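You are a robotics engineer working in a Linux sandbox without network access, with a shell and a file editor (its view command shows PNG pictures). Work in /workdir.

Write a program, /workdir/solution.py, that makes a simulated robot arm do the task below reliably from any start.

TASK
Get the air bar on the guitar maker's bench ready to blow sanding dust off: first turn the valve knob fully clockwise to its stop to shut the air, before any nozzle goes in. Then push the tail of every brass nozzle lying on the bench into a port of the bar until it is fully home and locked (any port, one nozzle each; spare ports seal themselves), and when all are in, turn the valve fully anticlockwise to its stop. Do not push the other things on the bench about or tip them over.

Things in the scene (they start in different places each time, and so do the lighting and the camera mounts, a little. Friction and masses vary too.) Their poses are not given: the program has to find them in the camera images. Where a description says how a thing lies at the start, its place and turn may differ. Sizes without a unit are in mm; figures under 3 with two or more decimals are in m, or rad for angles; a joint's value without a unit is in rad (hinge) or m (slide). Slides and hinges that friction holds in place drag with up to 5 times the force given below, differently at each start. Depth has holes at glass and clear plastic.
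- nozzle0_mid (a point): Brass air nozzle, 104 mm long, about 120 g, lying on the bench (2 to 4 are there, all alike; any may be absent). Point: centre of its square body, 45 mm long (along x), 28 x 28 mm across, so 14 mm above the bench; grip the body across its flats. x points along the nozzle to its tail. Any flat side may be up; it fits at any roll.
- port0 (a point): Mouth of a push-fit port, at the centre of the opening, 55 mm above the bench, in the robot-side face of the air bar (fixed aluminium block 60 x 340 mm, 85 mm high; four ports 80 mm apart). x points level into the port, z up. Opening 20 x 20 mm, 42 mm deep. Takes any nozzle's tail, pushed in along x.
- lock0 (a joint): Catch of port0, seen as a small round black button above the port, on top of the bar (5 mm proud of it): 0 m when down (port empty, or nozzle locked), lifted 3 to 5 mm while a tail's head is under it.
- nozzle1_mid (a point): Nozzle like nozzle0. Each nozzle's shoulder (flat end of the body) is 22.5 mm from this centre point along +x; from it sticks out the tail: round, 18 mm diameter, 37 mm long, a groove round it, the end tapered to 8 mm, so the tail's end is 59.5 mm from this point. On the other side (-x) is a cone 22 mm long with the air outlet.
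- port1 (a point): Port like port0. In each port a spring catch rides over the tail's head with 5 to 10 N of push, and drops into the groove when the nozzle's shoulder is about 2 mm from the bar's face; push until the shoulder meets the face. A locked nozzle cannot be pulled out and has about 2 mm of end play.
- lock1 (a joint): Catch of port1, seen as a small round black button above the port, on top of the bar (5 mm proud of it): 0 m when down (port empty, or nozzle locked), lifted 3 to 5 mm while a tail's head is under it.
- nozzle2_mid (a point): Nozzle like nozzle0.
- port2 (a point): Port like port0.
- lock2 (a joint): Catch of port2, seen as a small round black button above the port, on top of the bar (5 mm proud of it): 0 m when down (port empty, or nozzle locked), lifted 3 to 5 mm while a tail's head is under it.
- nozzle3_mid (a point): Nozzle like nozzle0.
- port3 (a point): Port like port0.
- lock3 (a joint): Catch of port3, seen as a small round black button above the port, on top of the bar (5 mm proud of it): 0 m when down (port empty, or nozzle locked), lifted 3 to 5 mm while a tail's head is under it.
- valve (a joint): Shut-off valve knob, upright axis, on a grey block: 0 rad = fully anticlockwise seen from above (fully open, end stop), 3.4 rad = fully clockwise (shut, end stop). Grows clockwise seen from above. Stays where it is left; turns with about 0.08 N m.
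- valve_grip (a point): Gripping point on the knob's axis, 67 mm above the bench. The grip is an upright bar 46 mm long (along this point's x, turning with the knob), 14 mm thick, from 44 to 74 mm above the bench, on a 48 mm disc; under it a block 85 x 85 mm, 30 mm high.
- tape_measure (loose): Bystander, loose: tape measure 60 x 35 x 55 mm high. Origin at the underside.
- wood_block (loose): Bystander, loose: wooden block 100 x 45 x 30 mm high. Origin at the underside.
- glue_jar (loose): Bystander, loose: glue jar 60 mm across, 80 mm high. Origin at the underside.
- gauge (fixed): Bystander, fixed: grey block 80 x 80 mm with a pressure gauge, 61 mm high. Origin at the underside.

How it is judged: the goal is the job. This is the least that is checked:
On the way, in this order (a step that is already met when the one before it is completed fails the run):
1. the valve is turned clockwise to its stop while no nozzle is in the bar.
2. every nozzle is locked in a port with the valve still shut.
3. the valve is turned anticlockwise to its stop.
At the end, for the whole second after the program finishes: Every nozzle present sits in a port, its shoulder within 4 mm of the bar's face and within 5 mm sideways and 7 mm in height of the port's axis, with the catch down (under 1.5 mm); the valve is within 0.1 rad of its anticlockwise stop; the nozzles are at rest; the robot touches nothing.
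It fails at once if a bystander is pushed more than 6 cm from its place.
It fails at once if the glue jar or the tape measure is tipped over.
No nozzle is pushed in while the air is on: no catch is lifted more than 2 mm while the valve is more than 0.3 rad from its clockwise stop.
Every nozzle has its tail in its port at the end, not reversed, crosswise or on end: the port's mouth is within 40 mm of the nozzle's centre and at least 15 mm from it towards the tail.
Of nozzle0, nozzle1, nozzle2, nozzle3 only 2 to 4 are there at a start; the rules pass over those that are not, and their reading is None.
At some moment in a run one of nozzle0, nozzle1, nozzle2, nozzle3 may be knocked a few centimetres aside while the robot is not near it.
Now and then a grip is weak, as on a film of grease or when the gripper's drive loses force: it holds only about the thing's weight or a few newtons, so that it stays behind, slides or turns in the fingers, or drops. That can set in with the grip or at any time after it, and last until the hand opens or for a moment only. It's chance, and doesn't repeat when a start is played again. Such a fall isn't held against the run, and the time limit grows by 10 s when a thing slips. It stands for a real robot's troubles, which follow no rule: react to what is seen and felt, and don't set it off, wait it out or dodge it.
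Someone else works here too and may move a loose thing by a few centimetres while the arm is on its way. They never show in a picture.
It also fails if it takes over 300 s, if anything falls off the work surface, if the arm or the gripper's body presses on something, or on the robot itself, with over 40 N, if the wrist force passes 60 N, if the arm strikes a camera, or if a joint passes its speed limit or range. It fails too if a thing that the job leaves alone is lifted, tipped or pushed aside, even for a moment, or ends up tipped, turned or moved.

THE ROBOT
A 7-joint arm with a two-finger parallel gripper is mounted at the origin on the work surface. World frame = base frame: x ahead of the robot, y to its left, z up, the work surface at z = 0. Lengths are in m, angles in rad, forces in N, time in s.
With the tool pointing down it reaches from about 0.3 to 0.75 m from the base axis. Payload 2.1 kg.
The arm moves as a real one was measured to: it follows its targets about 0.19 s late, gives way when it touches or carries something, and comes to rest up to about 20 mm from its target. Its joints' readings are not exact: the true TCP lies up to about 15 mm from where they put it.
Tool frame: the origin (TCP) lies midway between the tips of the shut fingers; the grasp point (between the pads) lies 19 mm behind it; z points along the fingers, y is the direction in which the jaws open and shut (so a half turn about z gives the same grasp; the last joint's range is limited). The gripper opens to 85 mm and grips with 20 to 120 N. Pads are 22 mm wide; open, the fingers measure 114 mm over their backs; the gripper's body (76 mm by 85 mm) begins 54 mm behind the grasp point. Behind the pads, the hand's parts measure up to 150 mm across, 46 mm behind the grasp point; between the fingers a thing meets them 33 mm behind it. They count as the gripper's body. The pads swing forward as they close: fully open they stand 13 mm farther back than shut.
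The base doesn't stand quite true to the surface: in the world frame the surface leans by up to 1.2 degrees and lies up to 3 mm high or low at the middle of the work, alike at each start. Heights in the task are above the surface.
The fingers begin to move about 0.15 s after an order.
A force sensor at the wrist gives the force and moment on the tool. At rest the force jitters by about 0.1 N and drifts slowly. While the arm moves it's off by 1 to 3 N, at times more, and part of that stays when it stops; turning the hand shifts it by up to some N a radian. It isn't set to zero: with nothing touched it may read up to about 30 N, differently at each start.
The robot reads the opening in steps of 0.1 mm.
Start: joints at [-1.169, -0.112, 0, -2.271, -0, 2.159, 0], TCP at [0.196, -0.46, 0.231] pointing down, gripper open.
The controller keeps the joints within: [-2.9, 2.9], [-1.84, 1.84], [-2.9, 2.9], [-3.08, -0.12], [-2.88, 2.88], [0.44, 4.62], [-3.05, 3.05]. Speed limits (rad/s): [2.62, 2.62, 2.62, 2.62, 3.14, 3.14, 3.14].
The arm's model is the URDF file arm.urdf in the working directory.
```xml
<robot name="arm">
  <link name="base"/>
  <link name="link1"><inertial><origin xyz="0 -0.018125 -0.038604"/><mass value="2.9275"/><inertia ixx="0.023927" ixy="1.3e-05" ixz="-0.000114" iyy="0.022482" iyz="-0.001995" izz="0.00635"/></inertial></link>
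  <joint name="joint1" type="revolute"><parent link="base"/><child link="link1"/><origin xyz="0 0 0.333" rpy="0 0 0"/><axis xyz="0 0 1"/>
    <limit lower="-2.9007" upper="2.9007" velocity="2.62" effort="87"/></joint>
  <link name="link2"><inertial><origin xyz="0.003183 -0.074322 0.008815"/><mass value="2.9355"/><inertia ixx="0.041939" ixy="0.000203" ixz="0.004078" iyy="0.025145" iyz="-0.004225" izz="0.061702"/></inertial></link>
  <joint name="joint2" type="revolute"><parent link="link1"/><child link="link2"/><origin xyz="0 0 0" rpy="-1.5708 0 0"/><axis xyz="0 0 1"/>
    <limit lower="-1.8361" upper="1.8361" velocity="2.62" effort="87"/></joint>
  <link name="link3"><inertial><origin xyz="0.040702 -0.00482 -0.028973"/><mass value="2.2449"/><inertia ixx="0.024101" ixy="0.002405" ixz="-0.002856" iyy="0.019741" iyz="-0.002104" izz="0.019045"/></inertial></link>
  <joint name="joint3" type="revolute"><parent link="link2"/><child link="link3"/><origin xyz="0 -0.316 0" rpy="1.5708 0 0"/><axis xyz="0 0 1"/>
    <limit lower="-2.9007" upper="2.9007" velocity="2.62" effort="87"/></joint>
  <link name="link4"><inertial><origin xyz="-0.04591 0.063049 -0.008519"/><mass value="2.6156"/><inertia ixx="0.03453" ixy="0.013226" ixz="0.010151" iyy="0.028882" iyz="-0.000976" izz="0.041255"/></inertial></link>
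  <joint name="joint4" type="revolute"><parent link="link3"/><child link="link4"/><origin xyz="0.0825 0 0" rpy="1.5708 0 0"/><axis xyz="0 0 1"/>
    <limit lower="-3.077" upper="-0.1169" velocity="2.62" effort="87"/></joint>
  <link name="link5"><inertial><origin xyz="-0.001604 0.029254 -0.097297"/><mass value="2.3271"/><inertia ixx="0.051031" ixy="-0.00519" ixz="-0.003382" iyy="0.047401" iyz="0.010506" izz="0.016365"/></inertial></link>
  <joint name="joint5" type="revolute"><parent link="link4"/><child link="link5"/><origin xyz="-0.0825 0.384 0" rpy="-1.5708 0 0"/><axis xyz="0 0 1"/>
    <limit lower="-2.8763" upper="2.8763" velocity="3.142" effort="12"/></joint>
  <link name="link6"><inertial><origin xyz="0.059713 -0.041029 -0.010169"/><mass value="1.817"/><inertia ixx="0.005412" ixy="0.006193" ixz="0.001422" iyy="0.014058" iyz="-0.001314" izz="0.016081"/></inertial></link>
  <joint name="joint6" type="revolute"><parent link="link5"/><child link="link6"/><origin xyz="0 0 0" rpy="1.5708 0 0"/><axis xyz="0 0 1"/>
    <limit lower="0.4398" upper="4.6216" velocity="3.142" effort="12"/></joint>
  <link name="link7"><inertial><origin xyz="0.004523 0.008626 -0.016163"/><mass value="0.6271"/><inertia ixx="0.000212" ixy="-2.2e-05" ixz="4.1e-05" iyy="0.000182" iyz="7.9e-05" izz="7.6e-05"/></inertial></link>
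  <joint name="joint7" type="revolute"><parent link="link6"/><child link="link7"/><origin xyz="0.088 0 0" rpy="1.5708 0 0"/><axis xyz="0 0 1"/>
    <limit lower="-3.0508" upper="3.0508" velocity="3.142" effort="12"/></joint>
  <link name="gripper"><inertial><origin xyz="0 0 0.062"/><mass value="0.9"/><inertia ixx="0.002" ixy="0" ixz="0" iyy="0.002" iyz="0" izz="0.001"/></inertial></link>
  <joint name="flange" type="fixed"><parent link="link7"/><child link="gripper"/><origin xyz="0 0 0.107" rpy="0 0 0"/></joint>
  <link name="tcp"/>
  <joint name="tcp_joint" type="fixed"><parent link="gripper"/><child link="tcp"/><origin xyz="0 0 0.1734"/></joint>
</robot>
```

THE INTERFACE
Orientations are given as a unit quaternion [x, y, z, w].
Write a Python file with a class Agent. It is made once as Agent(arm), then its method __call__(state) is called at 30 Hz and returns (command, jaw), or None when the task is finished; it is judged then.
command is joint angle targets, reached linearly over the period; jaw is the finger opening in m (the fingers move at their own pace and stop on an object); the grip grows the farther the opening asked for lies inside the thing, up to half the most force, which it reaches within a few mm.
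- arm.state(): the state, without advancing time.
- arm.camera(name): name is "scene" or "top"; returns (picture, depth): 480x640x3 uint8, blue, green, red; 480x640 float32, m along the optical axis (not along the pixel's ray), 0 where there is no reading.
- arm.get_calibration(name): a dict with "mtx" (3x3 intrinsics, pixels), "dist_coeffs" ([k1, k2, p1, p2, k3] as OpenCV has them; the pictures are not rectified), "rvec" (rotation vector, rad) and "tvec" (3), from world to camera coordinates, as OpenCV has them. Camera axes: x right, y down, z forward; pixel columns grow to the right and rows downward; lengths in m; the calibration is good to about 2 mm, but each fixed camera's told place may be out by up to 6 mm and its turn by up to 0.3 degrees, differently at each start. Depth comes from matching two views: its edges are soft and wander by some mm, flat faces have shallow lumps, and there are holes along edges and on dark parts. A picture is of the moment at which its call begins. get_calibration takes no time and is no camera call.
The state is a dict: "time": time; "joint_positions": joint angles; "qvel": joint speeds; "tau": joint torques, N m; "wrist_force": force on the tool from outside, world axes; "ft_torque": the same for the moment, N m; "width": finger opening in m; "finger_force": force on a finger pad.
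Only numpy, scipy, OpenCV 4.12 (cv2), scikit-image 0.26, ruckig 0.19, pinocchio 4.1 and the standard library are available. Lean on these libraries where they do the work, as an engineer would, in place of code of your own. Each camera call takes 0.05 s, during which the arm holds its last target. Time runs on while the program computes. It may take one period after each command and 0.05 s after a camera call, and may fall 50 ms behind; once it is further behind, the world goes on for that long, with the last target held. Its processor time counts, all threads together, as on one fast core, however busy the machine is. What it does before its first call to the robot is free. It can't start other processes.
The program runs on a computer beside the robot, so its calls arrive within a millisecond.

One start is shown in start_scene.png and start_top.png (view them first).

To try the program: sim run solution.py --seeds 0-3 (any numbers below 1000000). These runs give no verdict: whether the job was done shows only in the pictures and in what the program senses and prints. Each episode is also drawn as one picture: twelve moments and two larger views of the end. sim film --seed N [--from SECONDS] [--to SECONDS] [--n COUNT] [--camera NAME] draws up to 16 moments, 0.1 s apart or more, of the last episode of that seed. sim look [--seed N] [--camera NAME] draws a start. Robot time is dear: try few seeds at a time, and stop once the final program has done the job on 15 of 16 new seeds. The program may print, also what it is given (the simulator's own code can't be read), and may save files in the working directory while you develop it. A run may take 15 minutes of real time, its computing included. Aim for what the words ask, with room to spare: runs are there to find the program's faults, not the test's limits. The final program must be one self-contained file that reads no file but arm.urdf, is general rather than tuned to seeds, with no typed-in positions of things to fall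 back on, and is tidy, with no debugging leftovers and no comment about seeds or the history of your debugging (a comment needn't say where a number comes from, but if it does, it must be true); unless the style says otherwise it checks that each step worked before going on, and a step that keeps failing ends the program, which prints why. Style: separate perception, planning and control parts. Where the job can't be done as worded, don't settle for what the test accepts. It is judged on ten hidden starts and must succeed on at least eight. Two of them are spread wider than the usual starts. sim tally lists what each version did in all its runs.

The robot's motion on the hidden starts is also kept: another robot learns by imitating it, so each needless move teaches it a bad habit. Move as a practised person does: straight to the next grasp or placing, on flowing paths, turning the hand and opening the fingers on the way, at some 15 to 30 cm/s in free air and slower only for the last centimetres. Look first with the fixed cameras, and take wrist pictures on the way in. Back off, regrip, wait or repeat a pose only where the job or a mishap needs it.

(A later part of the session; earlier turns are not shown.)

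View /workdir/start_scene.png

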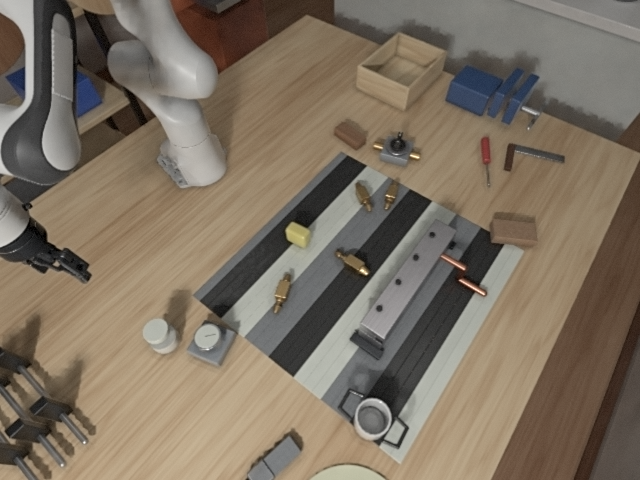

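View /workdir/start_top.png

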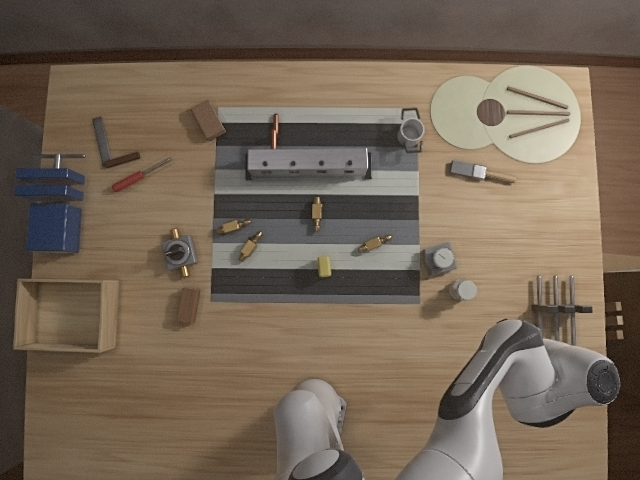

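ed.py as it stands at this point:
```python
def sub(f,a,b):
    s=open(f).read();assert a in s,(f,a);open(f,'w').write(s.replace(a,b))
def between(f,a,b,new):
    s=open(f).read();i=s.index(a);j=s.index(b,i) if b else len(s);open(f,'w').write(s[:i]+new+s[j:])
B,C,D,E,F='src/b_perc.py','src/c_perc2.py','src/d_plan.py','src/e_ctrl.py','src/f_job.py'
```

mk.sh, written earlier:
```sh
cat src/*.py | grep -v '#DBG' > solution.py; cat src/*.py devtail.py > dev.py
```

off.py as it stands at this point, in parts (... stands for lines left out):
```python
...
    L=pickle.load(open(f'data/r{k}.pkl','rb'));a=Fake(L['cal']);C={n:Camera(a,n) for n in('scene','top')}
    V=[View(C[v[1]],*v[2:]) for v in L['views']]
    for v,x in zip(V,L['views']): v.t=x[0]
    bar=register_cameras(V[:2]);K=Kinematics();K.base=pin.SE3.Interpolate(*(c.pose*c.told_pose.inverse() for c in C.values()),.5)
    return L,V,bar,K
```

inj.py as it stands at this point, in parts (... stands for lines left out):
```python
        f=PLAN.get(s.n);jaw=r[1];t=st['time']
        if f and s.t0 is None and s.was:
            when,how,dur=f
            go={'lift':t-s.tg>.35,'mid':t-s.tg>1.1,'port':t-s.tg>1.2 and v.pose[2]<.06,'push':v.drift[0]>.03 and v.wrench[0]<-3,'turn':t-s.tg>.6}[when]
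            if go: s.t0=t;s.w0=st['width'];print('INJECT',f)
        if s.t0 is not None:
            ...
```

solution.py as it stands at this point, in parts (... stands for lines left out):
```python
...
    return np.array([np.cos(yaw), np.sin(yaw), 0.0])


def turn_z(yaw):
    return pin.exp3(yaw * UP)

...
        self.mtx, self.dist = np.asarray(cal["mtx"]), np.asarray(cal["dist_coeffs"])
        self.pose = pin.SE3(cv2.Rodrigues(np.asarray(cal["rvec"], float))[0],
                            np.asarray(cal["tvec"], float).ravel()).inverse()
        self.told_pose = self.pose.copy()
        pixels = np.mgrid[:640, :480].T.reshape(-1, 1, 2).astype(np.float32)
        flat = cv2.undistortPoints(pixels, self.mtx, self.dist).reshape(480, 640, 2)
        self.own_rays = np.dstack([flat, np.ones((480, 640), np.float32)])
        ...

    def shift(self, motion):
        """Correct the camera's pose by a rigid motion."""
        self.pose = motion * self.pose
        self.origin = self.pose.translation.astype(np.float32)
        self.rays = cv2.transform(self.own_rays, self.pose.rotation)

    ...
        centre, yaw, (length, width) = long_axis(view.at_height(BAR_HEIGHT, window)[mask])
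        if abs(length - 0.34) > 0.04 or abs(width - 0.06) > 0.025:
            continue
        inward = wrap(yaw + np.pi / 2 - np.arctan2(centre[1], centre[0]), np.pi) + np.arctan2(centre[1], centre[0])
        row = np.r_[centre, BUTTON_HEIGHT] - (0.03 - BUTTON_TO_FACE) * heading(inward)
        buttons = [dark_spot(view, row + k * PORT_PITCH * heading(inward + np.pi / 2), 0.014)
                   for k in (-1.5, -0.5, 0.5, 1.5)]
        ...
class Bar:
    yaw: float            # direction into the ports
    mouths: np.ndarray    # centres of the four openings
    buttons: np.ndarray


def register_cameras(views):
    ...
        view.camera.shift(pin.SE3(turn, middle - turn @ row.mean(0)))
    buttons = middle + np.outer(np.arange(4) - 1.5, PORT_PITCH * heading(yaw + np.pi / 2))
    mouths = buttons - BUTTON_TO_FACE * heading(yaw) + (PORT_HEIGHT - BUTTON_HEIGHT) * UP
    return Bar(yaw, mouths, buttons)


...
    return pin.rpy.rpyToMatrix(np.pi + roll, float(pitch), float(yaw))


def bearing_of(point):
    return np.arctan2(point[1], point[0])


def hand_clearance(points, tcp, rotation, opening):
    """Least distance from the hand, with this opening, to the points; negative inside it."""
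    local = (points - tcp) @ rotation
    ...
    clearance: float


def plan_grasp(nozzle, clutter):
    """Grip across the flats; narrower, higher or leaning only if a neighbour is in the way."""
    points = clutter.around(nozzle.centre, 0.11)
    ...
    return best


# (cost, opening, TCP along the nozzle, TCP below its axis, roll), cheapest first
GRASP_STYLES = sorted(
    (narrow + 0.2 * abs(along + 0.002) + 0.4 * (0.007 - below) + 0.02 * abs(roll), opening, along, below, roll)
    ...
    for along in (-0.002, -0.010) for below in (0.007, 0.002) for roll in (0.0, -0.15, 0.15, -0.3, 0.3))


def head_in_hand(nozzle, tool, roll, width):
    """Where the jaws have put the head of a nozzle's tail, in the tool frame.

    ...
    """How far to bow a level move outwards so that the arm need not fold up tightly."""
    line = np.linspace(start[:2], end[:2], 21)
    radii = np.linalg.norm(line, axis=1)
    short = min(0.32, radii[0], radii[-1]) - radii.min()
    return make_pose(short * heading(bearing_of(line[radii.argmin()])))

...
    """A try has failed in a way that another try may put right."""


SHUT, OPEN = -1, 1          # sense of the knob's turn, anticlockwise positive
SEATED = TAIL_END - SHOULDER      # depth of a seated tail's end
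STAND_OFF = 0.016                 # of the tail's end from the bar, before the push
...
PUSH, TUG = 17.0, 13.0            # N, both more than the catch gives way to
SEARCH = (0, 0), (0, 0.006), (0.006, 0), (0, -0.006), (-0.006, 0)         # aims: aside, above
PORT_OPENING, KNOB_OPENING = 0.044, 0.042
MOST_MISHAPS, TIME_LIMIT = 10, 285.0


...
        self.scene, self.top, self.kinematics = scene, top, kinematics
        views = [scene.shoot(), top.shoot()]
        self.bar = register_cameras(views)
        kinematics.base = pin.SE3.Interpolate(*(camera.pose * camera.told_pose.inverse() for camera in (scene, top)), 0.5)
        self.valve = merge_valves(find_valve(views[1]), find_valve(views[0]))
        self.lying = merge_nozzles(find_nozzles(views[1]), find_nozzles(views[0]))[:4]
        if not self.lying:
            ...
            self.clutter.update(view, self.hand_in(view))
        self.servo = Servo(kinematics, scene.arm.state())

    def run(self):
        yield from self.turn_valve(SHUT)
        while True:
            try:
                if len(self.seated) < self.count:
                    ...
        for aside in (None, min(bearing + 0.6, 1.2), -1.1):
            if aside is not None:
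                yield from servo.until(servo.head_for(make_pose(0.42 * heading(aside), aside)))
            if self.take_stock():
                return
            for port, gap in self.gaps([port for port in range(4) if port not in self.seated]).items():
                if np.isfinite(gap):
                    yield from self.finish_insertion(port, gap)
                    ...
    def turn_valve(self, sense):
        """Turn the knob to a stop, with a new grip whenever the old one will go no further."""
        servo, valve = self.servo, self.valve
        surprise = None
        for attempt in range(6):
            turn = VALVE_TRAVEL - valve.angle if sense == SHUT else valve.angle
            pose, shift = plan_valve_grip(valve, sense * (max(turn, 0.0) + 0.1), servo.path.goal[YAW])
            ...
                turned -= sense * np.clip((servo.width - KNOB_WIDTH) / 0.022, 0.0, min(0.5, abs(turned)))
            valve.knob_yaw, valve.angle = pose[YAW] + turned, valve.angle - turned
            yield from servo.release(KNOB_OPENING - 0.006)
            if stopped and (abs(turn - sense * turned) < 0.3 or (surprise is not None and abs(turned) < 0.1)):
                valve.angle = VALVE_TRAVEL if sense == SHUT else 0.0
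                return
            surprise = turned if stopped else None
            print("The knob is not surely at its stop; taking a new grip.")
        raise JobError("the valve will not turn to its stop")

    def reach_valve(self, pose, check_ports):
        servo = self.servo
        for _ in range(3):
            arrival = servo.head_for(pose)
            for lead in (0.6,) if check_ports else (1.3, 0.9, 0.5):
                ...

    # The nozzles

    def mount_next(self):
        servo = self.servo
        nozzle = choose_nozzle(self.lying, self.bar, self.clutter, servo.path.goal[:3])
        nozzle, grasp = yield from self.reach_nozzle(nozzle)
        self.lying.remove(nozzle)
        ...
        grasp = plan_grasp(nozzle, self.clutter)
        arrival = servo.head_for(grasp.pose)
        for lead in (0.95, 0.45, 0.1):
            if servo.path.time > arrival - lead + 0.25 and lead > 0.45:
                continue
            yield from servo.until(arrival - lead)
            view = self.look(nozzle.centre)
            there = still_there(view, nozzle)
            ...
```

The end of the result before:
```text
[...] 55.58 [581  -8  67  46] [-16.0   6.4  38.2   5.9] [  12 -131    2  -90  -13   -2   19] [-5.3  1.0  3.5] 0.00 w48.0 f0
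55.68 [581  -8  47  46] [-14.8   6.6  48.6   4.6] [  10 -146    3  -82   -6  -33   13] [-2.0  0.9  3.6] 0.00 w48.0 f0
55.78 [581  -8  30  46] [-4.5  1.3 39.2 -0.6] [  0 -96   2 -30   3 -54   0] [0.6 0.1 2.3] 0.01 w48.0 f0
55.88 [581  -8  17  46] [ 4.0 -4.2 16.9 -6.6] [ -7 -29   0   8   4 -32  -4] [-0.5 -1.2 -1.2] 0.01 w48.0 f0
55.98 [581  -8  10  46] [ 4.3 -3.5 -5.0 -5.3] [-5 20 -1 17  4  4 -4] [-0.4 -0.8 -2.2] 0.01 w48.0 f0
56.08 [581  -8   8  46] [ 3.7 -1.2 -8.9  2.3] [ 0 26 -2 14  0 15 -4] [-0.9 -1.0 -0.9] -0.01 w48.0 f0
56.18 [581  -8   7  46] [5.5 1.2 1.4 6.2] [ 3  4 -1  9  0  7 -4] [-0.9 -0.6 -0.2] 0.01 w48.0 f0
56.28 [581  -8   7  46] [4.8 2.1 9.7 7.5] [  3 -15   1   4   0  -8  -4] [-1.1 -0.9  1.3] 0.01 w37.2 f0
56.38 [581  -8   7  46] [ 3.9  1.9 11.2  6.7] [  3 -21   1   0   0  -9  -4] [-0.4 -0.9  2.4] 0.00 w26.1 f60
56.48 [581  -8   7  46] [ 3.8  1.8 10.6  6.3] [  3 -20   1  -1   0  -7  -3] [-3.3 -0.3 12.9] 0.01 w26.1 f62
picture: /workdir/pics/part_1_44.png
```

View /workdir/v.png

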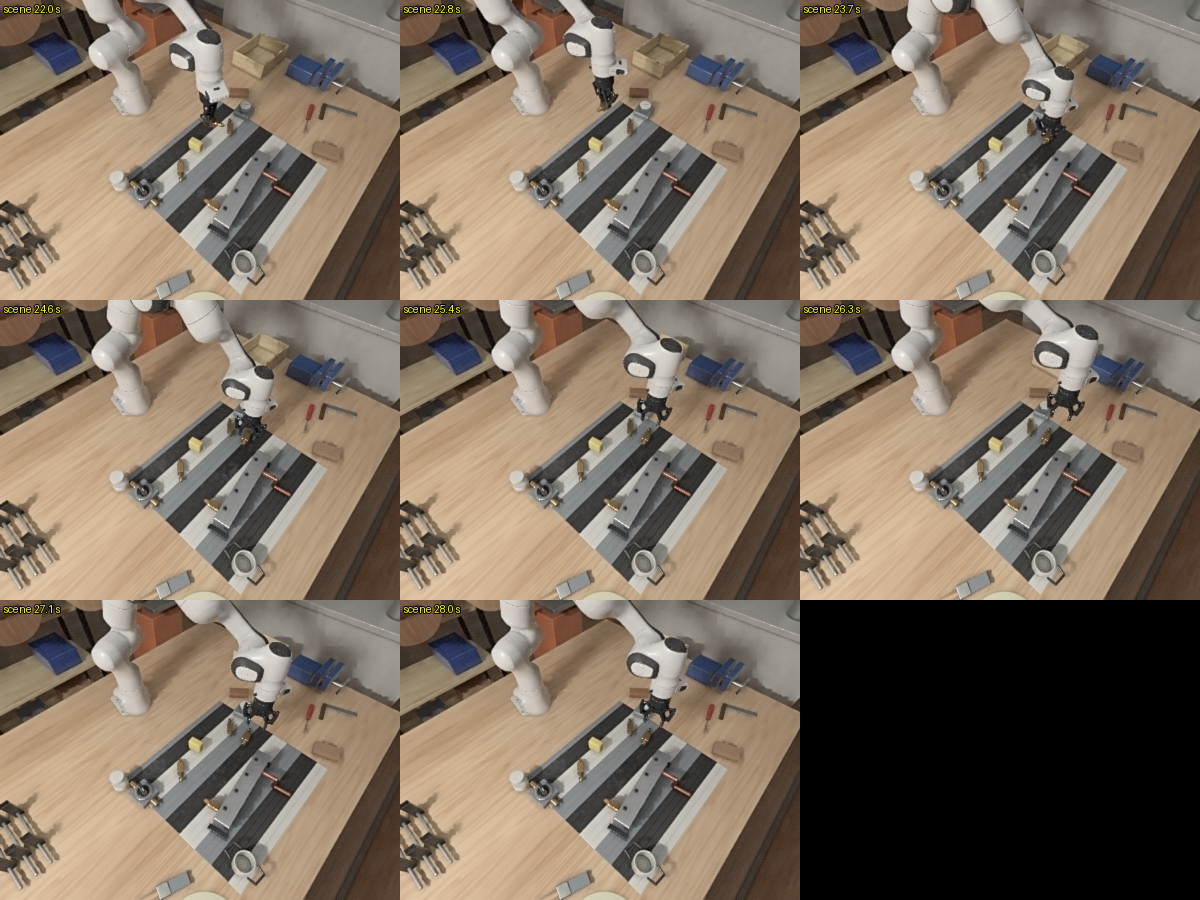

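```bash
cd /workdir; python3 - <<'X'
from ed import *
sub(D,"short = min(0.32, radii[0], radii[-1]) - radii.min()","short = max(0.0, min(0.32, radii[0], radii[-1]) - radii.min())")
sub(F,"    def run(self):\n","    def run(self):\n        yield                                # the clock catches up with the survey\n")
sub(F,"            if self.take_stock():\n                return\n","            complete = self.take_stock()\n            yield\n            if complete:\n                return\n")
sub(F,"        kinematics.base = pin.SE3.Interpolate(*(camera.pose * camera.told_pose.inverse() for camera in (scene, top)), 0.5)\n","        kinematics.base = pin.SE3.Interpolate(scene.correction, top.correction, 0.5)\n")
sub(B,"        self.told_pose = self.pose.copy()\n","        self.correction = pin.SE3.Identity()      # from the world frame to the bench frame\n")
sub(B,"        self.pose = motion * self.pose\n","        self.pose, self.correction = motion * self.pose, motion * self.correction\n")
sub(B,"        inward = wrap(yaw + np.pi / 2 - np.arctan2(centre[1], centre[0]), np.pi) + np.arctan2(centre[1], centre[0])\n","        inward = bearing_of(centre) + wrap(yaw + np.pi / 2 - bearing_of(centre), np.pi)\n")
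between(D,"def bearing_of","def hand_clearance","")
sub('src/a_head.py',"def turn_z","def bearing_of(point):\n    return np.arctan2(point[1], point[0])\n\n\ndef turn_z")
sub(B,"    buttons: np.ndarray\n","");sub(B,"Bar(yaw, mouths, buttons)","Bar(yaw, mouths)")
sub(F,"""            if servo.path.time > arrival - lead + 0.25 and lead > 0.45:
                continue
""","""            if lead > 0.45 and servo.path.time > arrival - lead + 0.25:
                continue                     # a short move has no time for the early look
""")
sub(F,"""        surprise = None
""","""        stopped_before = False               # a stop in an unexpected place counts once met twice
""")
sub(F,"(surprise is not None and abs(turned) < 0.1)","(stopped_before and abs(turned) < 0.1)")
sub(F,"surprise = turned if stopped else None","stopped_before = stopped")
sub(F,"    def reach_valve(self, pose, check_ports):\n",'    def reach_valve(self, pose, check_ports):\n        """Bring the open fingers down round the knob, looking on the way."""\n')
sub(F,"    def mount_next(self):\n",'    def mount_next(self):\n        """Pick up one nozzle and lock it into a port."""\n')
s=open(F).read().replace("- 0.38)","- OVERLAP)").replace("MOST_MISHAPS, TIME_LIMIT =","OVERLAP = 0.38                    # s by which a descent starts before the level move ends\nMOST_MISHAPS, TIME_LIMIT =").replace("SHUT, OPEN = -1, 1          #","SHUT, OPEN = -1, 1                #");open(F,'w').write(s)
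s=open(D).read();i=s.index("# (cost, opening");j=s.index("def head_in_hand");blk=s[i:j];s=s[:i]+s[j:];s=s.replace("def plan_grasp",blk+"def plan_grasp");open(D,'w').write(s)
X
sed -i 's/c.pose\*c.told_pose.inverse()/c.correction/' off.py; sh mk.sh; awk 'length>120{print FILENAME": "FNR": "$0}' solution.py
sed -i "s/'turn':t-s.tg>.6/'turn':t-s.tg>.6,'deep':v.drift[0]>.03 and v.wrench[0]<-3 and (setattr(s,'c',getattr(s,'c',0)+1) or s.c>6)/" inj.py
(cat dev.py inj.py; echo "PLAN={2:('deep',.045,.4)}"; sed 's/{1:.*}.get/{2:[0,0,-.02],3:[0,0,-.02]}.get/' inj2.py) > dev2.py; sim run dev2.py --seeds 45 | grep -v " wrist \| still "; sed -n 1,520p solution.py
```

```text
solution.py: 830:         stiffness, damping = (joints + jacobian.T @ (tool * jacobian) for joints, tool in (self.STIFFNESS, self.DAMPING))
solution.py: 1292:             servo.path.add(port_pose(bar, port, head, HEAD_TO_END) - port_pose(bar, port, head, HEAD_TO_END, pitch), 0.7)
seed 45: ran (55.33 s, 0.68 s of it while the program computed)
  peaks (forces smoothed over 0.04 s; joint_speed as a share of its limit): {'wrist_N': 23.87, 'joint_speed': 0.67}; upsets: ['nozzle0 knocked at 49.0 s']
  printed:
    6.61 valve [0.435 0.401 0.052 1.362 0.    0.    0.   ] 0 True 1.822 -1.83 0.01288
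    9.11 BIAS [0, 0, 0]
    9.11 grasp [0.359 0.265 0.007 0.604 0.    0.    0.   ] 0.056 0.05455 0.02668 head [45.666  0.    -5.422]
    11.96 INJECT ('deep', 0.045, 0.4)
    11.96    inj 0.02668 62.02 [-7.555 -0.315  2.399]
    12.16 pushed 3 0 False 0.04311 [-0.143  0.071  2.219] [29.125  0.892 -1.221]
    12.16 Mishap: a nozzle slipped out of the fingers.
    13.35 gap top 0 -0.04482
    13.35 gap top 1 -0.04694
    13.35 gap top 2 -0.04685
    13.35 gap scene 3 -0.02126
    19.18 BIAS [0, 0, -0.02]
    19.18 grasp [0.429 0.135 0.007 1.11  0.    0.    0.   ] 0.056 1 0.02668 head [ 46.293   0.    -25.521]
    22.07 Mishap: a nozzle has shifted in the fingers.
    24.77 BIAS [0, 0, -0.02]
    24.77 grasp [0.428 0.135 0.007 1.146 0.    0.    0.   ] 0.056 1 0.02679 head [ 46.066   0.    -25.578]
    27.69 Mishap: a nozzle has shifted in the fingers.
    30.38 BIAS [0, 0, 0]
    30.38 grasp [0.426 0.133 0.007 1.119 0.    0.    0.   ] 0.056 1 0.02668 head [45.445  0.    -5.58 ]
    33.39 pushed 2 0 True 0.0389 [-18.716   0.258   8.088] [26.754  1.845 -1.411]
    36.59 BIAS [0, 0, 0]
    36.59 grasp [ 0.543 -0.141  0.007 -2.372  0.     0.     0.   ] 0.056 0.02771 0.02656 head [47.583  0.    -5.433]
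    40.38 pushed 0 0 True 0.03929 [-18.34   -0.608   8.149] [27.124  0.791 -0.873]
    43.44 BIAS [0, 0, 0]
    43.44 grasp [ 0.466 -0.097  0.007 -2.131  0.     0.     0.   ] 0.056 0.0162 0.02656 head [48.744  0.    -5.642]
    47.09 pushed 1 0 True 0.03816 [-19.833  -0.047   9.36 ] [26.137  1.121 -1.357]
    49.01 gap top 3 0.001278
    49.01 gap top 2 -0.00195
    49.01 gap top 0 1.374e-05
    49.01 gap top 1 0.000506
    52.92 valve [ 0.435  0.401  0.052 -0.467  0.     0.     0.   ] 0 True 3.4 3.419 0.01265
    54.02 Done: all nozzles are locked in and the air is on.
    log 18 [ 5.37   5.982  8.026 -7.276 31.847 -2.965 13.648  0.687 -4.893  5.491]
seed 45 drawn, picture: /workdir/pics/film_57_45.png
1 run
"""Air bar: shut the valve, push every nozzle into a port, open the valve.

All places are in the bench frame: the world frame, levelled so that the bench
is z = 0.  Both cameras and the arm are registered to it while the job runs.

Parts: perception, planning, control, and the job that strings them together.
"""
from collections import deque
from dataclasses import dataclass

import cv2
import numpy as np
import pinocchio as pin
from scipy import ndimage
from scipy.optimize import least_squares

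cv2.setNumThreads(1)

# Sizes of the things, m and rad.
BAR_HEIGHT, BUTTON_HEIGHT, PORT_HEIGHT, PORT_PITCH = 0.085, 0.088, 0.055, 0.080
BUTTON_TO_FACE = 0.016
NOZZLE_WIDTH, SHOULDER, TAIL_END, CONE_END = 0.028, 0.0225, 0.0595, 0.0445
HEAD_TO_END = 0.014       # from the widest part of the tail's head to the tail's end
KNOB_WIDTH, KNOB_TOP, DISC_TOP, VALVE_TRAVEL = 0.014, 0.074, 0.044, 3.4
UP = np.array([0.0, 0.0, 1.0])


class JobError(Exception):
    """A step has failed for good; the message says why."""


def wrap(angle, period=2 * np.pi):
    return (angle + period / 2) % period - period / 2


def heading(yaw):
    """Level unit vector at this yaw."""
    return np.array([np.cos(yaw), np.sin(yaw), 0.0])


def bearing_of(point):
    return np.arctan2(point[1], point[0])


def turn_z(yaw):
    return pin.exp3(yaw * UP)


# --------------------------------------------------------------------------
# Perception
# --------------------------------------------------------------------------

class Camera:
    """A fixed camera and its pose in the bench frame."""

    def __init__(self, arm, name):
        self.arm, self.name = arm, name
        cal = arm.get_calibration(name)
        self.mtx, self.dist = np.asarray(cal["mtx"]), np.asarray(cal["dist_coeffs"])
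        self.pose = pin.SE3(cv2.Rodrigues(np.asarray(cal["rvec"], float))[0],
                            np.asarray(cal["tvec"], float).ravel()).inverse()
        self.correction = pin.SE3.Identity()      # from the world frame to the bench frame
        pixels = np.mgrid[:640, :480].T.reshape(-1, 1, 2).astype(np.float32)
        flat = cv2.undistortPoints(pixels, self.mtx, self.dist).reshape(480, 640, 2)
        self.own_rays = np.dstack([flat, np.ones((480, 640), np.float32)])
        self.shift(pin.SE3.Identity())

    def shift(self, motion):
        """Correct the camera's pose by a rigid motion."""
        self.pose, self.correction = motion * self.pose, motion * self.correction
        self.origin = self.pose.translation.astype(np.float32)
        self.rays = cv2.transform(self.own_rays, self.pose.rotation)

    def project(self, points):
        local = (np.reshape(points, (-1, 3)) - self.origin) @ self.pose.rotation
        flat = local[:, :2] / local[:, 2:]
        r2 = (flat ** 2).sum(1, keepdims=True)
        flat = flat * (1 + r2 * (self.dist[0] + r2 * (self.dist[1] + r2 * self.dist[4])))
        return flat * np.diag(self.mtx)[:2] + self.mtx[:2, 2]

    def window(self, centre, radius):
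        """Pixel slices that hold a ball."""
        u, v = self.project(centre)[0]
        r = 1.15 * radius * self.mtx[0, 0] / ((centre - self.origin) @ self.pose.rotation[:, 2])
        return (slice(int(np.clip(v - r, 0, 478)), int(np.clip(v + r, 2, 480))),
                slice(int(np.clip(u - r, 0, 638)), int(np.clip(u + r, 2, 640))))

    def shoot(self):
        joints = np.array(self.arm.state()["joint_positions"])
        return View(self, *self.arm.camera(self.name), joints)


@dataclass(eq=False)
class View:
    """One picture, with the joint readings of its moment."""
    camera: Camera
    colour: np.ndarray
    depth: np.ndarray
    joints: np.ndarray

    def points(self, window=np.s_[:, :]):
        """Bench-frame point of each pixel, NaN where there is no depth."""
        depth = self.depth[window]
        depth = np.where(depth > 0, depth, np.float32(np.nan))
        return self.camera.origin + self.camera.rays[window] * depth[..., None]

    def at_height(self, height, window=np.s_[:, :]):
        """Where each pixel's ray meets a level plane."""
        rays, origin = self.camera.rays[window], self.camera.origin
        return origin[:2] + rays[..., :2] * ((height - origin[2]) / rays[..., 2:])

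    def grey(self, window):
        return self.colour[window].mean(-1, dtype=np.float32)


def within_reach(points):
    radius = np.hypot(points[..., 0], points[..., 1])
    return (points[..., 0] > 0.15) & (radius > 0.22) & (radius < 0.88) & (abs(points[..., 1]) < 0.6)


def blobs(mask, smallest):
    """Boolean-mask components, each as (window, mask within the window)."""
    count, labels, stats, _ = cv2.connectedComponentsWithStats(mask.astype(np.uint8))
    for label in range(1, count):
        x, y, w, h, area = stats[label]
        if area >= smallest:
            window = np.s_[y:y + h, x:x + w]
            yield window, labels[window] == label


def long_axis(xy):
    """Centre, yaw and extents (along, across) of a set of level points."""
    axes = np.linalg.eigh(np.cov(xy.T))[1][:, ::-1]
    low, high = (xy @ axes).min(0), (xy @ axes).max(0)
    return axes @ (low + high) / 2, np.arctan2(axes[1, 0], axes[0, 0]), high - low


def in_frame(xy, x, y, yaw):
    """Coordinates along and across a level frame."""
    dx, dy = xy[..., 0] - x, xy[..., 1] - y
    return dx * np.cos(yaw) + dy * np.sin(yaw), dy * np.cos(yaw) - dx * np.sin(yaw)


def soft_box(along, across, half_length, half_width, blur=0.003):
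    """1 inside a rectangle, 0 outside, with edges as soft as the depth's."""
    return 0.25 * ((1 + np.tanh((half_length - abs(along)) / blur))
                   * (1 + np.tanh((half_width - abs(across)) / blur)))


def level_camera(view):
    """Fit the bench's plane and correct the camera so that it is z = 0."""
    points = view.points(np.s_[::4, ::4]).reshape(-1, 3).astype(float)
    points = points[within_reach(points) & (abs(points[:, 1]) < 0.45) & (abs(points[:, 2]) < 0.025)]
    middle = np.r_[points[:, :2].mean(0), 0.0]
    basis = np.c_[(points - middle)[:, :2], np.ones(len(points))]
    keep = np.ones(len(points), bool)
    for _ in range(5):
        plane = np.linalg.lstsq(basis[keep], points[keep, 2], rcond=None)[0]
        misfit = points[:, 2] - basis @ plane
        keep = abs(misfit) < 2.5 * misfit[keep].std()
    tilt = pin.exp3(np.array([-plane[1], plane[0], 0.0]))
    view.camera.shift(pin.SE3(tilt, middle - tilt @ (middle + plane[2] * UP)))


def dark_spot(view, guess, radius):
    """Centre of a dark spot on a lighter level ground, or None if hidden."""
    window = view.camera.window(guess, radius + 0.01)
    xy, grey, height = view.at_height(guess[2], window), view.grey(window), view.points(window)[..., 2]
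    centre = guess[:2]
    for _ in range(4):
        distance = np.linalg.norm(xy - centre, axis=-1)
        inside = distance < radius
        if inside.sum() < 10 or (height[inside] > guess[2] + 0.045).any():
            return None
        dark, light = np.percentile(grey[inside], 5), np.median(grey[inside & (distance > 0.85 * radius)])
        weight = np.clip((0.8 * light + 0.2 * dark - grey[inside]) / (0.6 * (light - dark) + 1e-3), 0, 1)
        if light < 1.25 * dark or weight.sum() < 2:
            return None
        centre = weight @ xy[inside] / weight.sum()
    return np.r_[centre, guess[2]]


def find_buttons(view):
    """The four catch buttons on top of the bar, from right to left."""
    points = view.points()
    top = within_reach(points) & (abs(points[..., 2] - BAR_HEIGHT) < 0.012)
    top = cv2.morphologyEx(top.astype(np.uint8), cv2.MORPH_CLOSE, np.ones((3, 3), np.uint8))
    for window, mask in blobs(cv2.morphologyEx(top, cv2.MORPH_OPEN, np.ones((7, 7), np.uint8)), 800):
        centre, yaw, (length, width) = long_axis(view.at_height(BAR_HEIGHT, window)[mask])
        if abs(length - 0.34) > 0.04 or abs(width - 0.06) > 0.025:
            continue
        inward = bearing_of(centre) + wrap(yaw + np.pi / 2 - bearing_of(centre), np.pi)
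        row = np.r_[centre, BUTTON_HEIGHT] - (0.03 - BUTTON_TO_FACE) * heading(inward)
        buttons = [dark_spot(view, row + k * PORT_PITCH * heading(inward + np.pi / 2), 0.014)
                   for k in (-1.5, -0.5, 0.5, 1.5)]
        if all(button is not None for button in buttons):
            return np.array(buttons)
    raise JobError(f"the {view.camera.name} camera does not show the air bar's four buttons")


def row_yaw(buttons):
    """Direction into the ports, given the row of buttons."""
    along = np.array([-3, -1, 1, 3]) @ buttons
    return np.arctan2(-along[0], along[1])


@dataclass(eq=False)
class Bar:
    yaw: float            # direction into the ports
    mouths: np.ndarray    # centres of the four openings


def register_cameras(views):
    """Level the cameras, make them agree on the bar, and return the bar."""
    for view in views:
        level_camera(view)
    rows = [find_buttons(view) for view in views]
    middle, yaw = np.mean(rows, axis=(0, 1)), np.mean([row_yaw(row) for row in rows])
    for view, row in zip(views, rows):
        turn = turn_z(yaw - row_yaw(row))
        view.camera.shift(pin.SE3(turn, middle - turn @ row.mean(0)))
    buttons = middle + np.outer(np.arange(4) - 1.5, PORT_PITCH * heading(yaw + np.pi / 2))
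    mouths = buttons - BUTTON_TO_FACE * heading(yaw) + (PORT_HEIGHT - BUTTON_HEIGHT) * UP
    return Bar(yaw, mouths)


@dataclass(eq=False)
class Valve:
    centre: np.ndarray    # the knob's axis, at bench level
    knob_yaw: float       # of the grip, up to a half turn
    angle: float          # clockwise from the open stop, at which the grip is in line with the pipe stubs


def fit_knob(view, centre):
    """Yaw of the valve's grip and the misfit of its shape, about this axis."""
    window = view.camera.window(centre + KNOB_TOP * UP, 0.04)
    xy, height = view.at_height(KNOB_TOP - 0.005, window), view.points(window)[..., 2]
    near = (np.linalg.norm(xy - centre[:2], axis=-1) < 0.032) & np.isfinite(height)
    xy, raised = xy[near], np.clip((height[near] - 0.052) / 0.018, 0, 1)
    if near.sum() < 60 or raised.sum() < 10:
        return 0.0, np.inf

    def misfit(pose):
        return soft_box(*in_frame(xy, *pose), 0.023, 0.008) - raised

    start = min(((*centre[:2], yaw) for yaw in np.arange(0, np.pi, np.pi / 8)),
                key=lambda pose: np.square(misfit(pose)).sum())
    fit = least_squares(misfit, start, x_scale=[0.01, 0.01, 0.5], method="lm", xtol=1e-3, ftol=1e-3)
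    return fit.x[2], np.sqrt(np.mean(fit.fun ** 2))


def find_valve(view):
    """The valve: a thin dark grip that stands on a square block with two pipe stubs."""
    points = view.points()
    found = []
    for window, mask in blobs(within_reach(points) & (abs(points[..., 2] - KNOB_TOP) < 0.015), 20):
        if mask.sum() > 250:
            continue
        centre, _, (length, width) = long_axis(points[window][mask][:, :2])
        if not (0.025 < length < 0.065 and width < 0.032):
            continue
        centre = dark_spot(view, np.r_[centre, DISC_TOP - 0.004], 0.031)
        if centre is None:
            continue
        centre[2] = 0.0
        window = view.camera.window(centre, 0.085)
        xy, height = view.at_height(0.022, window), view.points(window)[..., 2]
        distance = np.linalg.norm(xy - centre[:2], axis=-1)
        ring = (distance > 0.03) & (distance < 0.075) & np.isfinite(height)
        xy, raised = xy[ring], np.clip(height[ring] / 0.026, 0, 1)

        def block_misfit(yaw):
            along, across = in_frame(xy, *centre[:2], yaw)
            shape = np.maximum(soft_box(along, across, 0.0425, 0.0425), soft_box(along, across, 0.072, 0.011))
            return np.sqrt(np.mean((shape - raised) ** 2))

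        block_yaw = min(np.arange(0, np.pi, 0.04), key=block_misfit)
        knob_yaw, knob_misfit = fit_knob(view, centre)
        found.append((knob_misfit + block_misfit(block_yaw), Valve(centre, knob_yaw, (block_yaw - knob_yaw) % np.pi)))
    misfit, valve = min(found, key=lambda item: item[0], default=(np.inf, None))
    return valve if misfit < 0.6 else None


def merge_valves(from_top, from_scene):
    """The mean of both cameras' findings where they agree."""
    valve = from_top or from_scene
    if valve is None:
        raise JobError("no camera shows the valve")
    if from_top and from_scene and np.linalg.norm(from_top.centre - from_scene.centre) < 0.012:
        valve.centre = (from_top.centre + from_scene.centre) / 2
        valve.knob_yaw += wrap(from_scene.knob_yaw - valve.knob_yaw, np.pi) / 2
        valve.angle += wrap(from_scene.angle - valve.angle, np.pi) / 2
    return valve


@dataclass(eq=False)
class Nozzle:
    centre: np.ndarray
    yaw: float            # towards the tail
    misfit: float = 0.0

    def same_as(self, other):
        return np.linalg.norm(self.centre - other.centre) < 0.022


LEVELS = np.array([0.0115, 0.0055, -0.001, -0.008])      # slices of a nozzle, about its axis
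LEVEL_TOPS = np.array([0.014, 0.009, 0.002, -0.0045])


def nozzle_slices():
    """Level slices through a nozzle on a 1 mm grid, blurred as the depth is."""
    along, across = np.mgrid[-80:81, -40:41] / 1000
    radius = np.interp(along, [-CONE_END, -SHOULDER, SHOULDER, 0.028, 0.029, 0.040, 0.041, 0.048, TAIL_END],
                       [0.007, 0.012, 0.009, 0.009, 0.006, 0.006, 0.009, 0.009, 0.004], left=0, right=0)
    body = (abs(along) < SHOULDER) & (abs(across) <= NOZZLE_WIDTH / 2)
    return np.array([ndimage.gaussian_filter(1.0 * (body | (np.hypot(across, level) < radius)), 2.5)
                     for level in LEVELS])


SLICES = nozzle_slices()


class Patch:
    """The pixels round a place that are not hidden by anything taller than a lying nozzle."""
    STEPS = -np.diff(np.r_[NOZZLE_WIDTH / 2 + LEVEL_TOPS, 0.0])

    def __init__(self, view, centre, yaw):
        window = view.camera.window(centre, 0.075)
        height = view.points(window)[..., 2]
        along, across = in_frame(view.at_height(0.02, window), *centre[:2], yaw)
        tall = cv2.dilate((height > 0.042).astype(np.uint8), np.ones((5, 5), np.uint8)) > 0
        seen = (abs(along) < 0.066) & (abs(across) < 0.028) & np.isfinite(height) & ~tall
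        core = (abs(along) < 0.045) & (abs(across) < 0.012)
        self.in_view = seen[core].sum() / max(core.sum(), 40)
        self.height, self.colour = height[seen], view.colour[window][seen]
        self.crossings = np.array([view.at_height(NOZZLE_WIDTH / 2 + level, window)[seen] for level in LEVELS], float)

    def relief(self, pose):
        """Heights that a nozzle at (x, y, yaw) would show in these pixels."""
        filled = [ndimage.map_coordinates(plate, [1000 * along + 80, 1000 * across + 40], order=1)
                  for plate, along, across in zip(SLICES, *in_frame(self.crossings, *pose))]
        return self.STEPS @ np.maximum.accumulate(filled)

    def misfit(self, pose):
        return self.relief(pose) - self.height


def fit_nozzle(view, centre, yaw):
    """The nozzle that lies about here, either way round; None if it is hidden or no nozzle."""
    patch = Patch(view, centre, yaw)
    if patch.in_view < 0.8:
        return None
    best = min((least_squares(patch.misfit, [*(centre - 0.004 * heading(way))[:2], way], method="lm",
                              x_scale=[0.01, 0.01, 0.3], xtol=1e-3, ftol=3e-3, max_nfev=30)
                for way in (yaw, yaw + np.pi)), key=lambda fit: fit.cost)
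    body, rms = patch.relief(best.x) > 0.024, np.sqrt(np.mean(best.fun ** 2))
    if rms > 0.0052 or body.sum() < 15 or not is_brass(np.median(patch.colour[body], axis=0)):
        return None
    return Nozzle(np.r_[best.x[:2], NOZZLE_WIDTH / 2], wrap(best.x[2]), rms)


def still_there(view, nozzle):
    """Whether a nozzle lies where it was last seen; None if too much of the place is hidden."""
    patch = Patch(view, nozzle.centre, nozzle.yaw)
    if patch.in_view < 0.3:
        return None
    pose = (*nozzle.centre[:2], nozzle.yaw)
    relief = patch.relief(pose)
    rms = np.sqrt(np.mean((relief - patch.height)[relief > 0.002] ** 2))
    return bool(rms < 0.0075)


def is_brass(colour):
    blue, green, red = np.moveaxis(np.asarray(colour, np.float32), -1, 0)
    return (red - blue > 0.15 * red) & (green - blue > 0.35 * (red - blue))


def find_nozzles(view, window=np.s_[:, :]):
    """Nozzles that lie on the bench in full view."""
    points = view.points(window)
    height = points[..., 2]
    raised = within_reach(points) & (height > 0.015) & (height < 0.038) & is_brass(view.colour[window])
    cores = cv2.morphologyEx(raised.astype(np.uint8), cv2.MORPH_OPEN, np.ones((3, 3), np.uint8))
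    nozzles = []
    for part, mask in blobs(cores, 35):
        centre, yaw, (length, width) = long_axis(points[part][mask][:, :2])
        if not (0.04 < length < 0.23 and 0.018 < width < 0.12 and mask.sum() < 900):
            continue
        if length < 0.115 and width < 0.045:
            guesses = [(centre, yaw)]
        else:                                 # perhaps two that touch
            xy = points[part][mask][:, :2]
            halves = in_frame(xy, *centre, yaw)[int(length < 0.115)] > 0
            guesses = [long_axis(xy[half])[:2] for half in (halves, ~halves)]
        for centre, yaw in guesses:
            nozzle = fit_nozzle(view, np.r_[centre, 0.02], yaw)
            if nozzle and not any(nozzle.same_as(other) for other in nozzles):
                nozzles.append(nozzle)
    return nozzles


def merge_nozzles(from_top, from_scene):
    """One list from both cameras' lists; the steeper top view tells tail from cone best."""
    merged = list(from_top)
    for nozzle in from_scene:
        twin = next((other for other in from_top if nozzle.same_as(other)), None)
        if twin is None:
            merged.append(nozzle)
        elif abs(wrap(nozzle.yaw - twin.yaw)) < 0.3:
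            twin.centre = (twin.centre + nozzle.centre) / 2
            twin.yaw += wrap(nozzle.yaw - twin.yaw) / 2
    return sorted(merged, key=lambda nozzle: nozzle.misfit)


def shoulder_gap(view, bar, port):
    """How far a nozzle in a port stands off the bar: inf if the port is empty, None if hidden."""
    mouth = bar.mouths[port]
    window = view.camera.window(mouth - 0.06 * heading(bar.yaw), 0.06)
    height = view.points(window)[..., 2]
    along, across = in_frame(view.at_height(PORT_HEIGHT + 0.006, window), *mouth[:2], bar.yaw)
    lane = (along < -0.02) & (along > -0.11) & (abs(across) < 0.006)
    if lane.sum() < 30 or np.mean(height[lane] < 0.078) < 0.85:
        return None
    lane &= np.isfinite(height)
    order = np.argsort(-along[lane])
    tally = np.cumsum(np.where(height[lane][order] > 0.04, 1, -2))
    reach = -along[lane][order][tally.argmax()]
    return reach - SHOULDER - CONE_END if tally.max() > 0.2 * lane.sum() else np.inf


# The wrist is a body of revolution about the tool axis: radius against the
# distance behind the TCP.  A sloping flat cap ends it.
WRIST_STATIONS = np.arange(0.125, 0.346, 0.01)
WRIST_RADII = np.array([33.9, 36.2, 36.6, 36.4, 36.7, 38.2, 41.9, 43.1, 42.7, 42.3, 42.3, 41.5,
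                        38.9, 38.7, 40.7, 42.3, 42.2, 41.8, 41.2, 40.4, 39.0, 37.1, 35.1]) / 1000
CAP_STATION, CAP_SLOPE, WRIST_MIDDLE = 0.3568, -0.187, 0.25


def measure_wrist(view, tool):
    """How the wrist in the depth differs from where the tool pose puts it.

    Returns (shift of the wrist's middle and turn about x and y, covariance),
    or None if too little of it is seen.
    """
    middle = tool.act(-WRIST_MIDDLE * UP)
    axes = tool.rotation @ turn_z(-view.joints[6])
    points = view.points(view.camera.window(middle, 0.13))[::2, ::2].reshape(-1, 3) - middle
    points = points[np.linalg.norm(points, axis=1) < 0.15]
    error = np.zeros(5)
    for gate in (0.02, 0.012, 0.006, 0.0045, 0.0045):
        local = (points - error[:3]) @ pin.exp3(np.r_[error[3:], 0.0]) @ axes
        radius, bearing = np.hypot(local[:, 0], local[:, 1]), np.arctan2(local[:, 1], local[:, 0])
        station = WRIST_MIDDLE - local[:, 2]
        forearm = (station > 0.24) & (abs(bearing) > 1.6)
        handle = (abs(station - 0.2) < 0.03) & (abs(wrap(bearing - view.joints[6] - np.pi / 4)) < 1.1)
        cap = radius < 0.024
        side = ~cap & ~forearm & ~handle & (station > 0.125) & (station < 0.335)
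        misfit = np.where(cap, station - CAP_STATION - CAP_SLOPE * local[:, 0],
                          radius - np.interp(station, WRIST_STATIONS, WRIST_RADII))
        flare = np.interp(station, WRIST_STATIONS, np.gradient(WRIST_RADII, WRIST_STATIONS))
        normal = np.where(cap[:, None], [-CAP_SLOPE, 0.0, -1.0],
                          np.c_[np.cos(bearing), np.sin(bearing), flare]) @ axes.T
        used = (cap | side) & (abs(misfit) < gate)
        if (used & side).sum() < 100:
            return None
        slope = np.c_[normal[used], np.cross(points[used] - error[:3], normal[used])[:, :2]]
        information = slope.T @ slope / 0.006 ** 2 + np.diag(1 / np.square([0.02] * 3 + [0.06] * 2))
        error += np.linalg.solve(information, slope.T @ misfit[used] / 0.006 ** 2)
    return error, np.linalg.inv(information) + np.diag(np.square([0.001] * 3 + [0.005] * 2))


def head_astray(view, tool, head):
    """Whether the head of a held nozzle's tail is plainly not where it was at the grasp."""
    place = tool.act(head)
    points = view.points(view.camera.window(place, 0.03))
    local = (points - place) @ tool.rotation
    near = (np.linalg.norm(local, axis=-1) < 0.025) & (local[..., 0] > -0.012)
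    if near.sum() >= 6:
        return bool(abs(np.median(local[near][:, 2])) > 0.012)
    return not (view.points(view.camera.window(place, 0.012))[..., 2] > place[2] + 0.03).any()


class Clutter:
    """Points on the upper faces of whatever stands on the bench."""

    def __init__(self):
        self.points = np.empty((0, 3), np.float32)

    def update(self, view, hand, window=np.s_[:, :]):
        """Drop the points that this view sees through, and add those it shows, bar the hand's."""
        camera, box = view.camera, np.ones((3, 3), np.uint8)
        pixels = np.clip(np.rint(camera.project(self.points)).astype(int), 0, [639, 479])
        nearest = cv2.erode(view.depth, box)[pixels[:, 1], pixels[:, 0]]
        kept = self.points[nearest < (self.points - camera.origin) @ camera.pose.rotation[:, 2] + 0.01]
        points = view.points(window)
        height = np.nan_to_num(points[..., 2])
        by_hand = (np.linalg.norm(points[..., :2] - hand[:2], axis=-1) < 0.09) & (height > hand[2] - 0.02)
        robot = cv2.dilate((by_hand | (height > 0.1)).astype(np.uint8), box, iterations=4) > 0
        crest = cv2.dilate(cv2.blur(height, (3, 3)), box, iterations=2) - height < 0.007
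        solid = cv2.morphologyEx((height > 0.015).astype(np.uint8), cv2.MORPH_OPEN, box) > 0
        points = np.r_[points[solid & crest & ~robot & within_reach(points)], kept]
        cells = np.floor(points / 0.004).astype(np.int64) @ [1 << 20, 1 << 10, 1]
        self.points = points[np.unique(cells, return_index=True)[1]]

    def forget(self, nozzle):
        self.points = self.points[~belongs_to(self.points, nozzle)]

    def around(self, centre, radius):
        return self.points[np.linalg.norm(self.points[:, :2] - centre[:2], axis=1) < radius]


def belongs_to(points, nozzle):
    along, across = in_frame(points, *nozzle.centre[:2], nozzle.yaw)
    half_width = np.where(abs(along) < 0.03, 0.024, 0.018)
    return (abs(along - 0.0075) < 0.06) & (abs(across) < half_width) & (points[:, 2] < nozzle.centre[2] + 0.024)


# --------------------------------------------------------------------------
# Planning
# --------------------------------------------------------------------------
```

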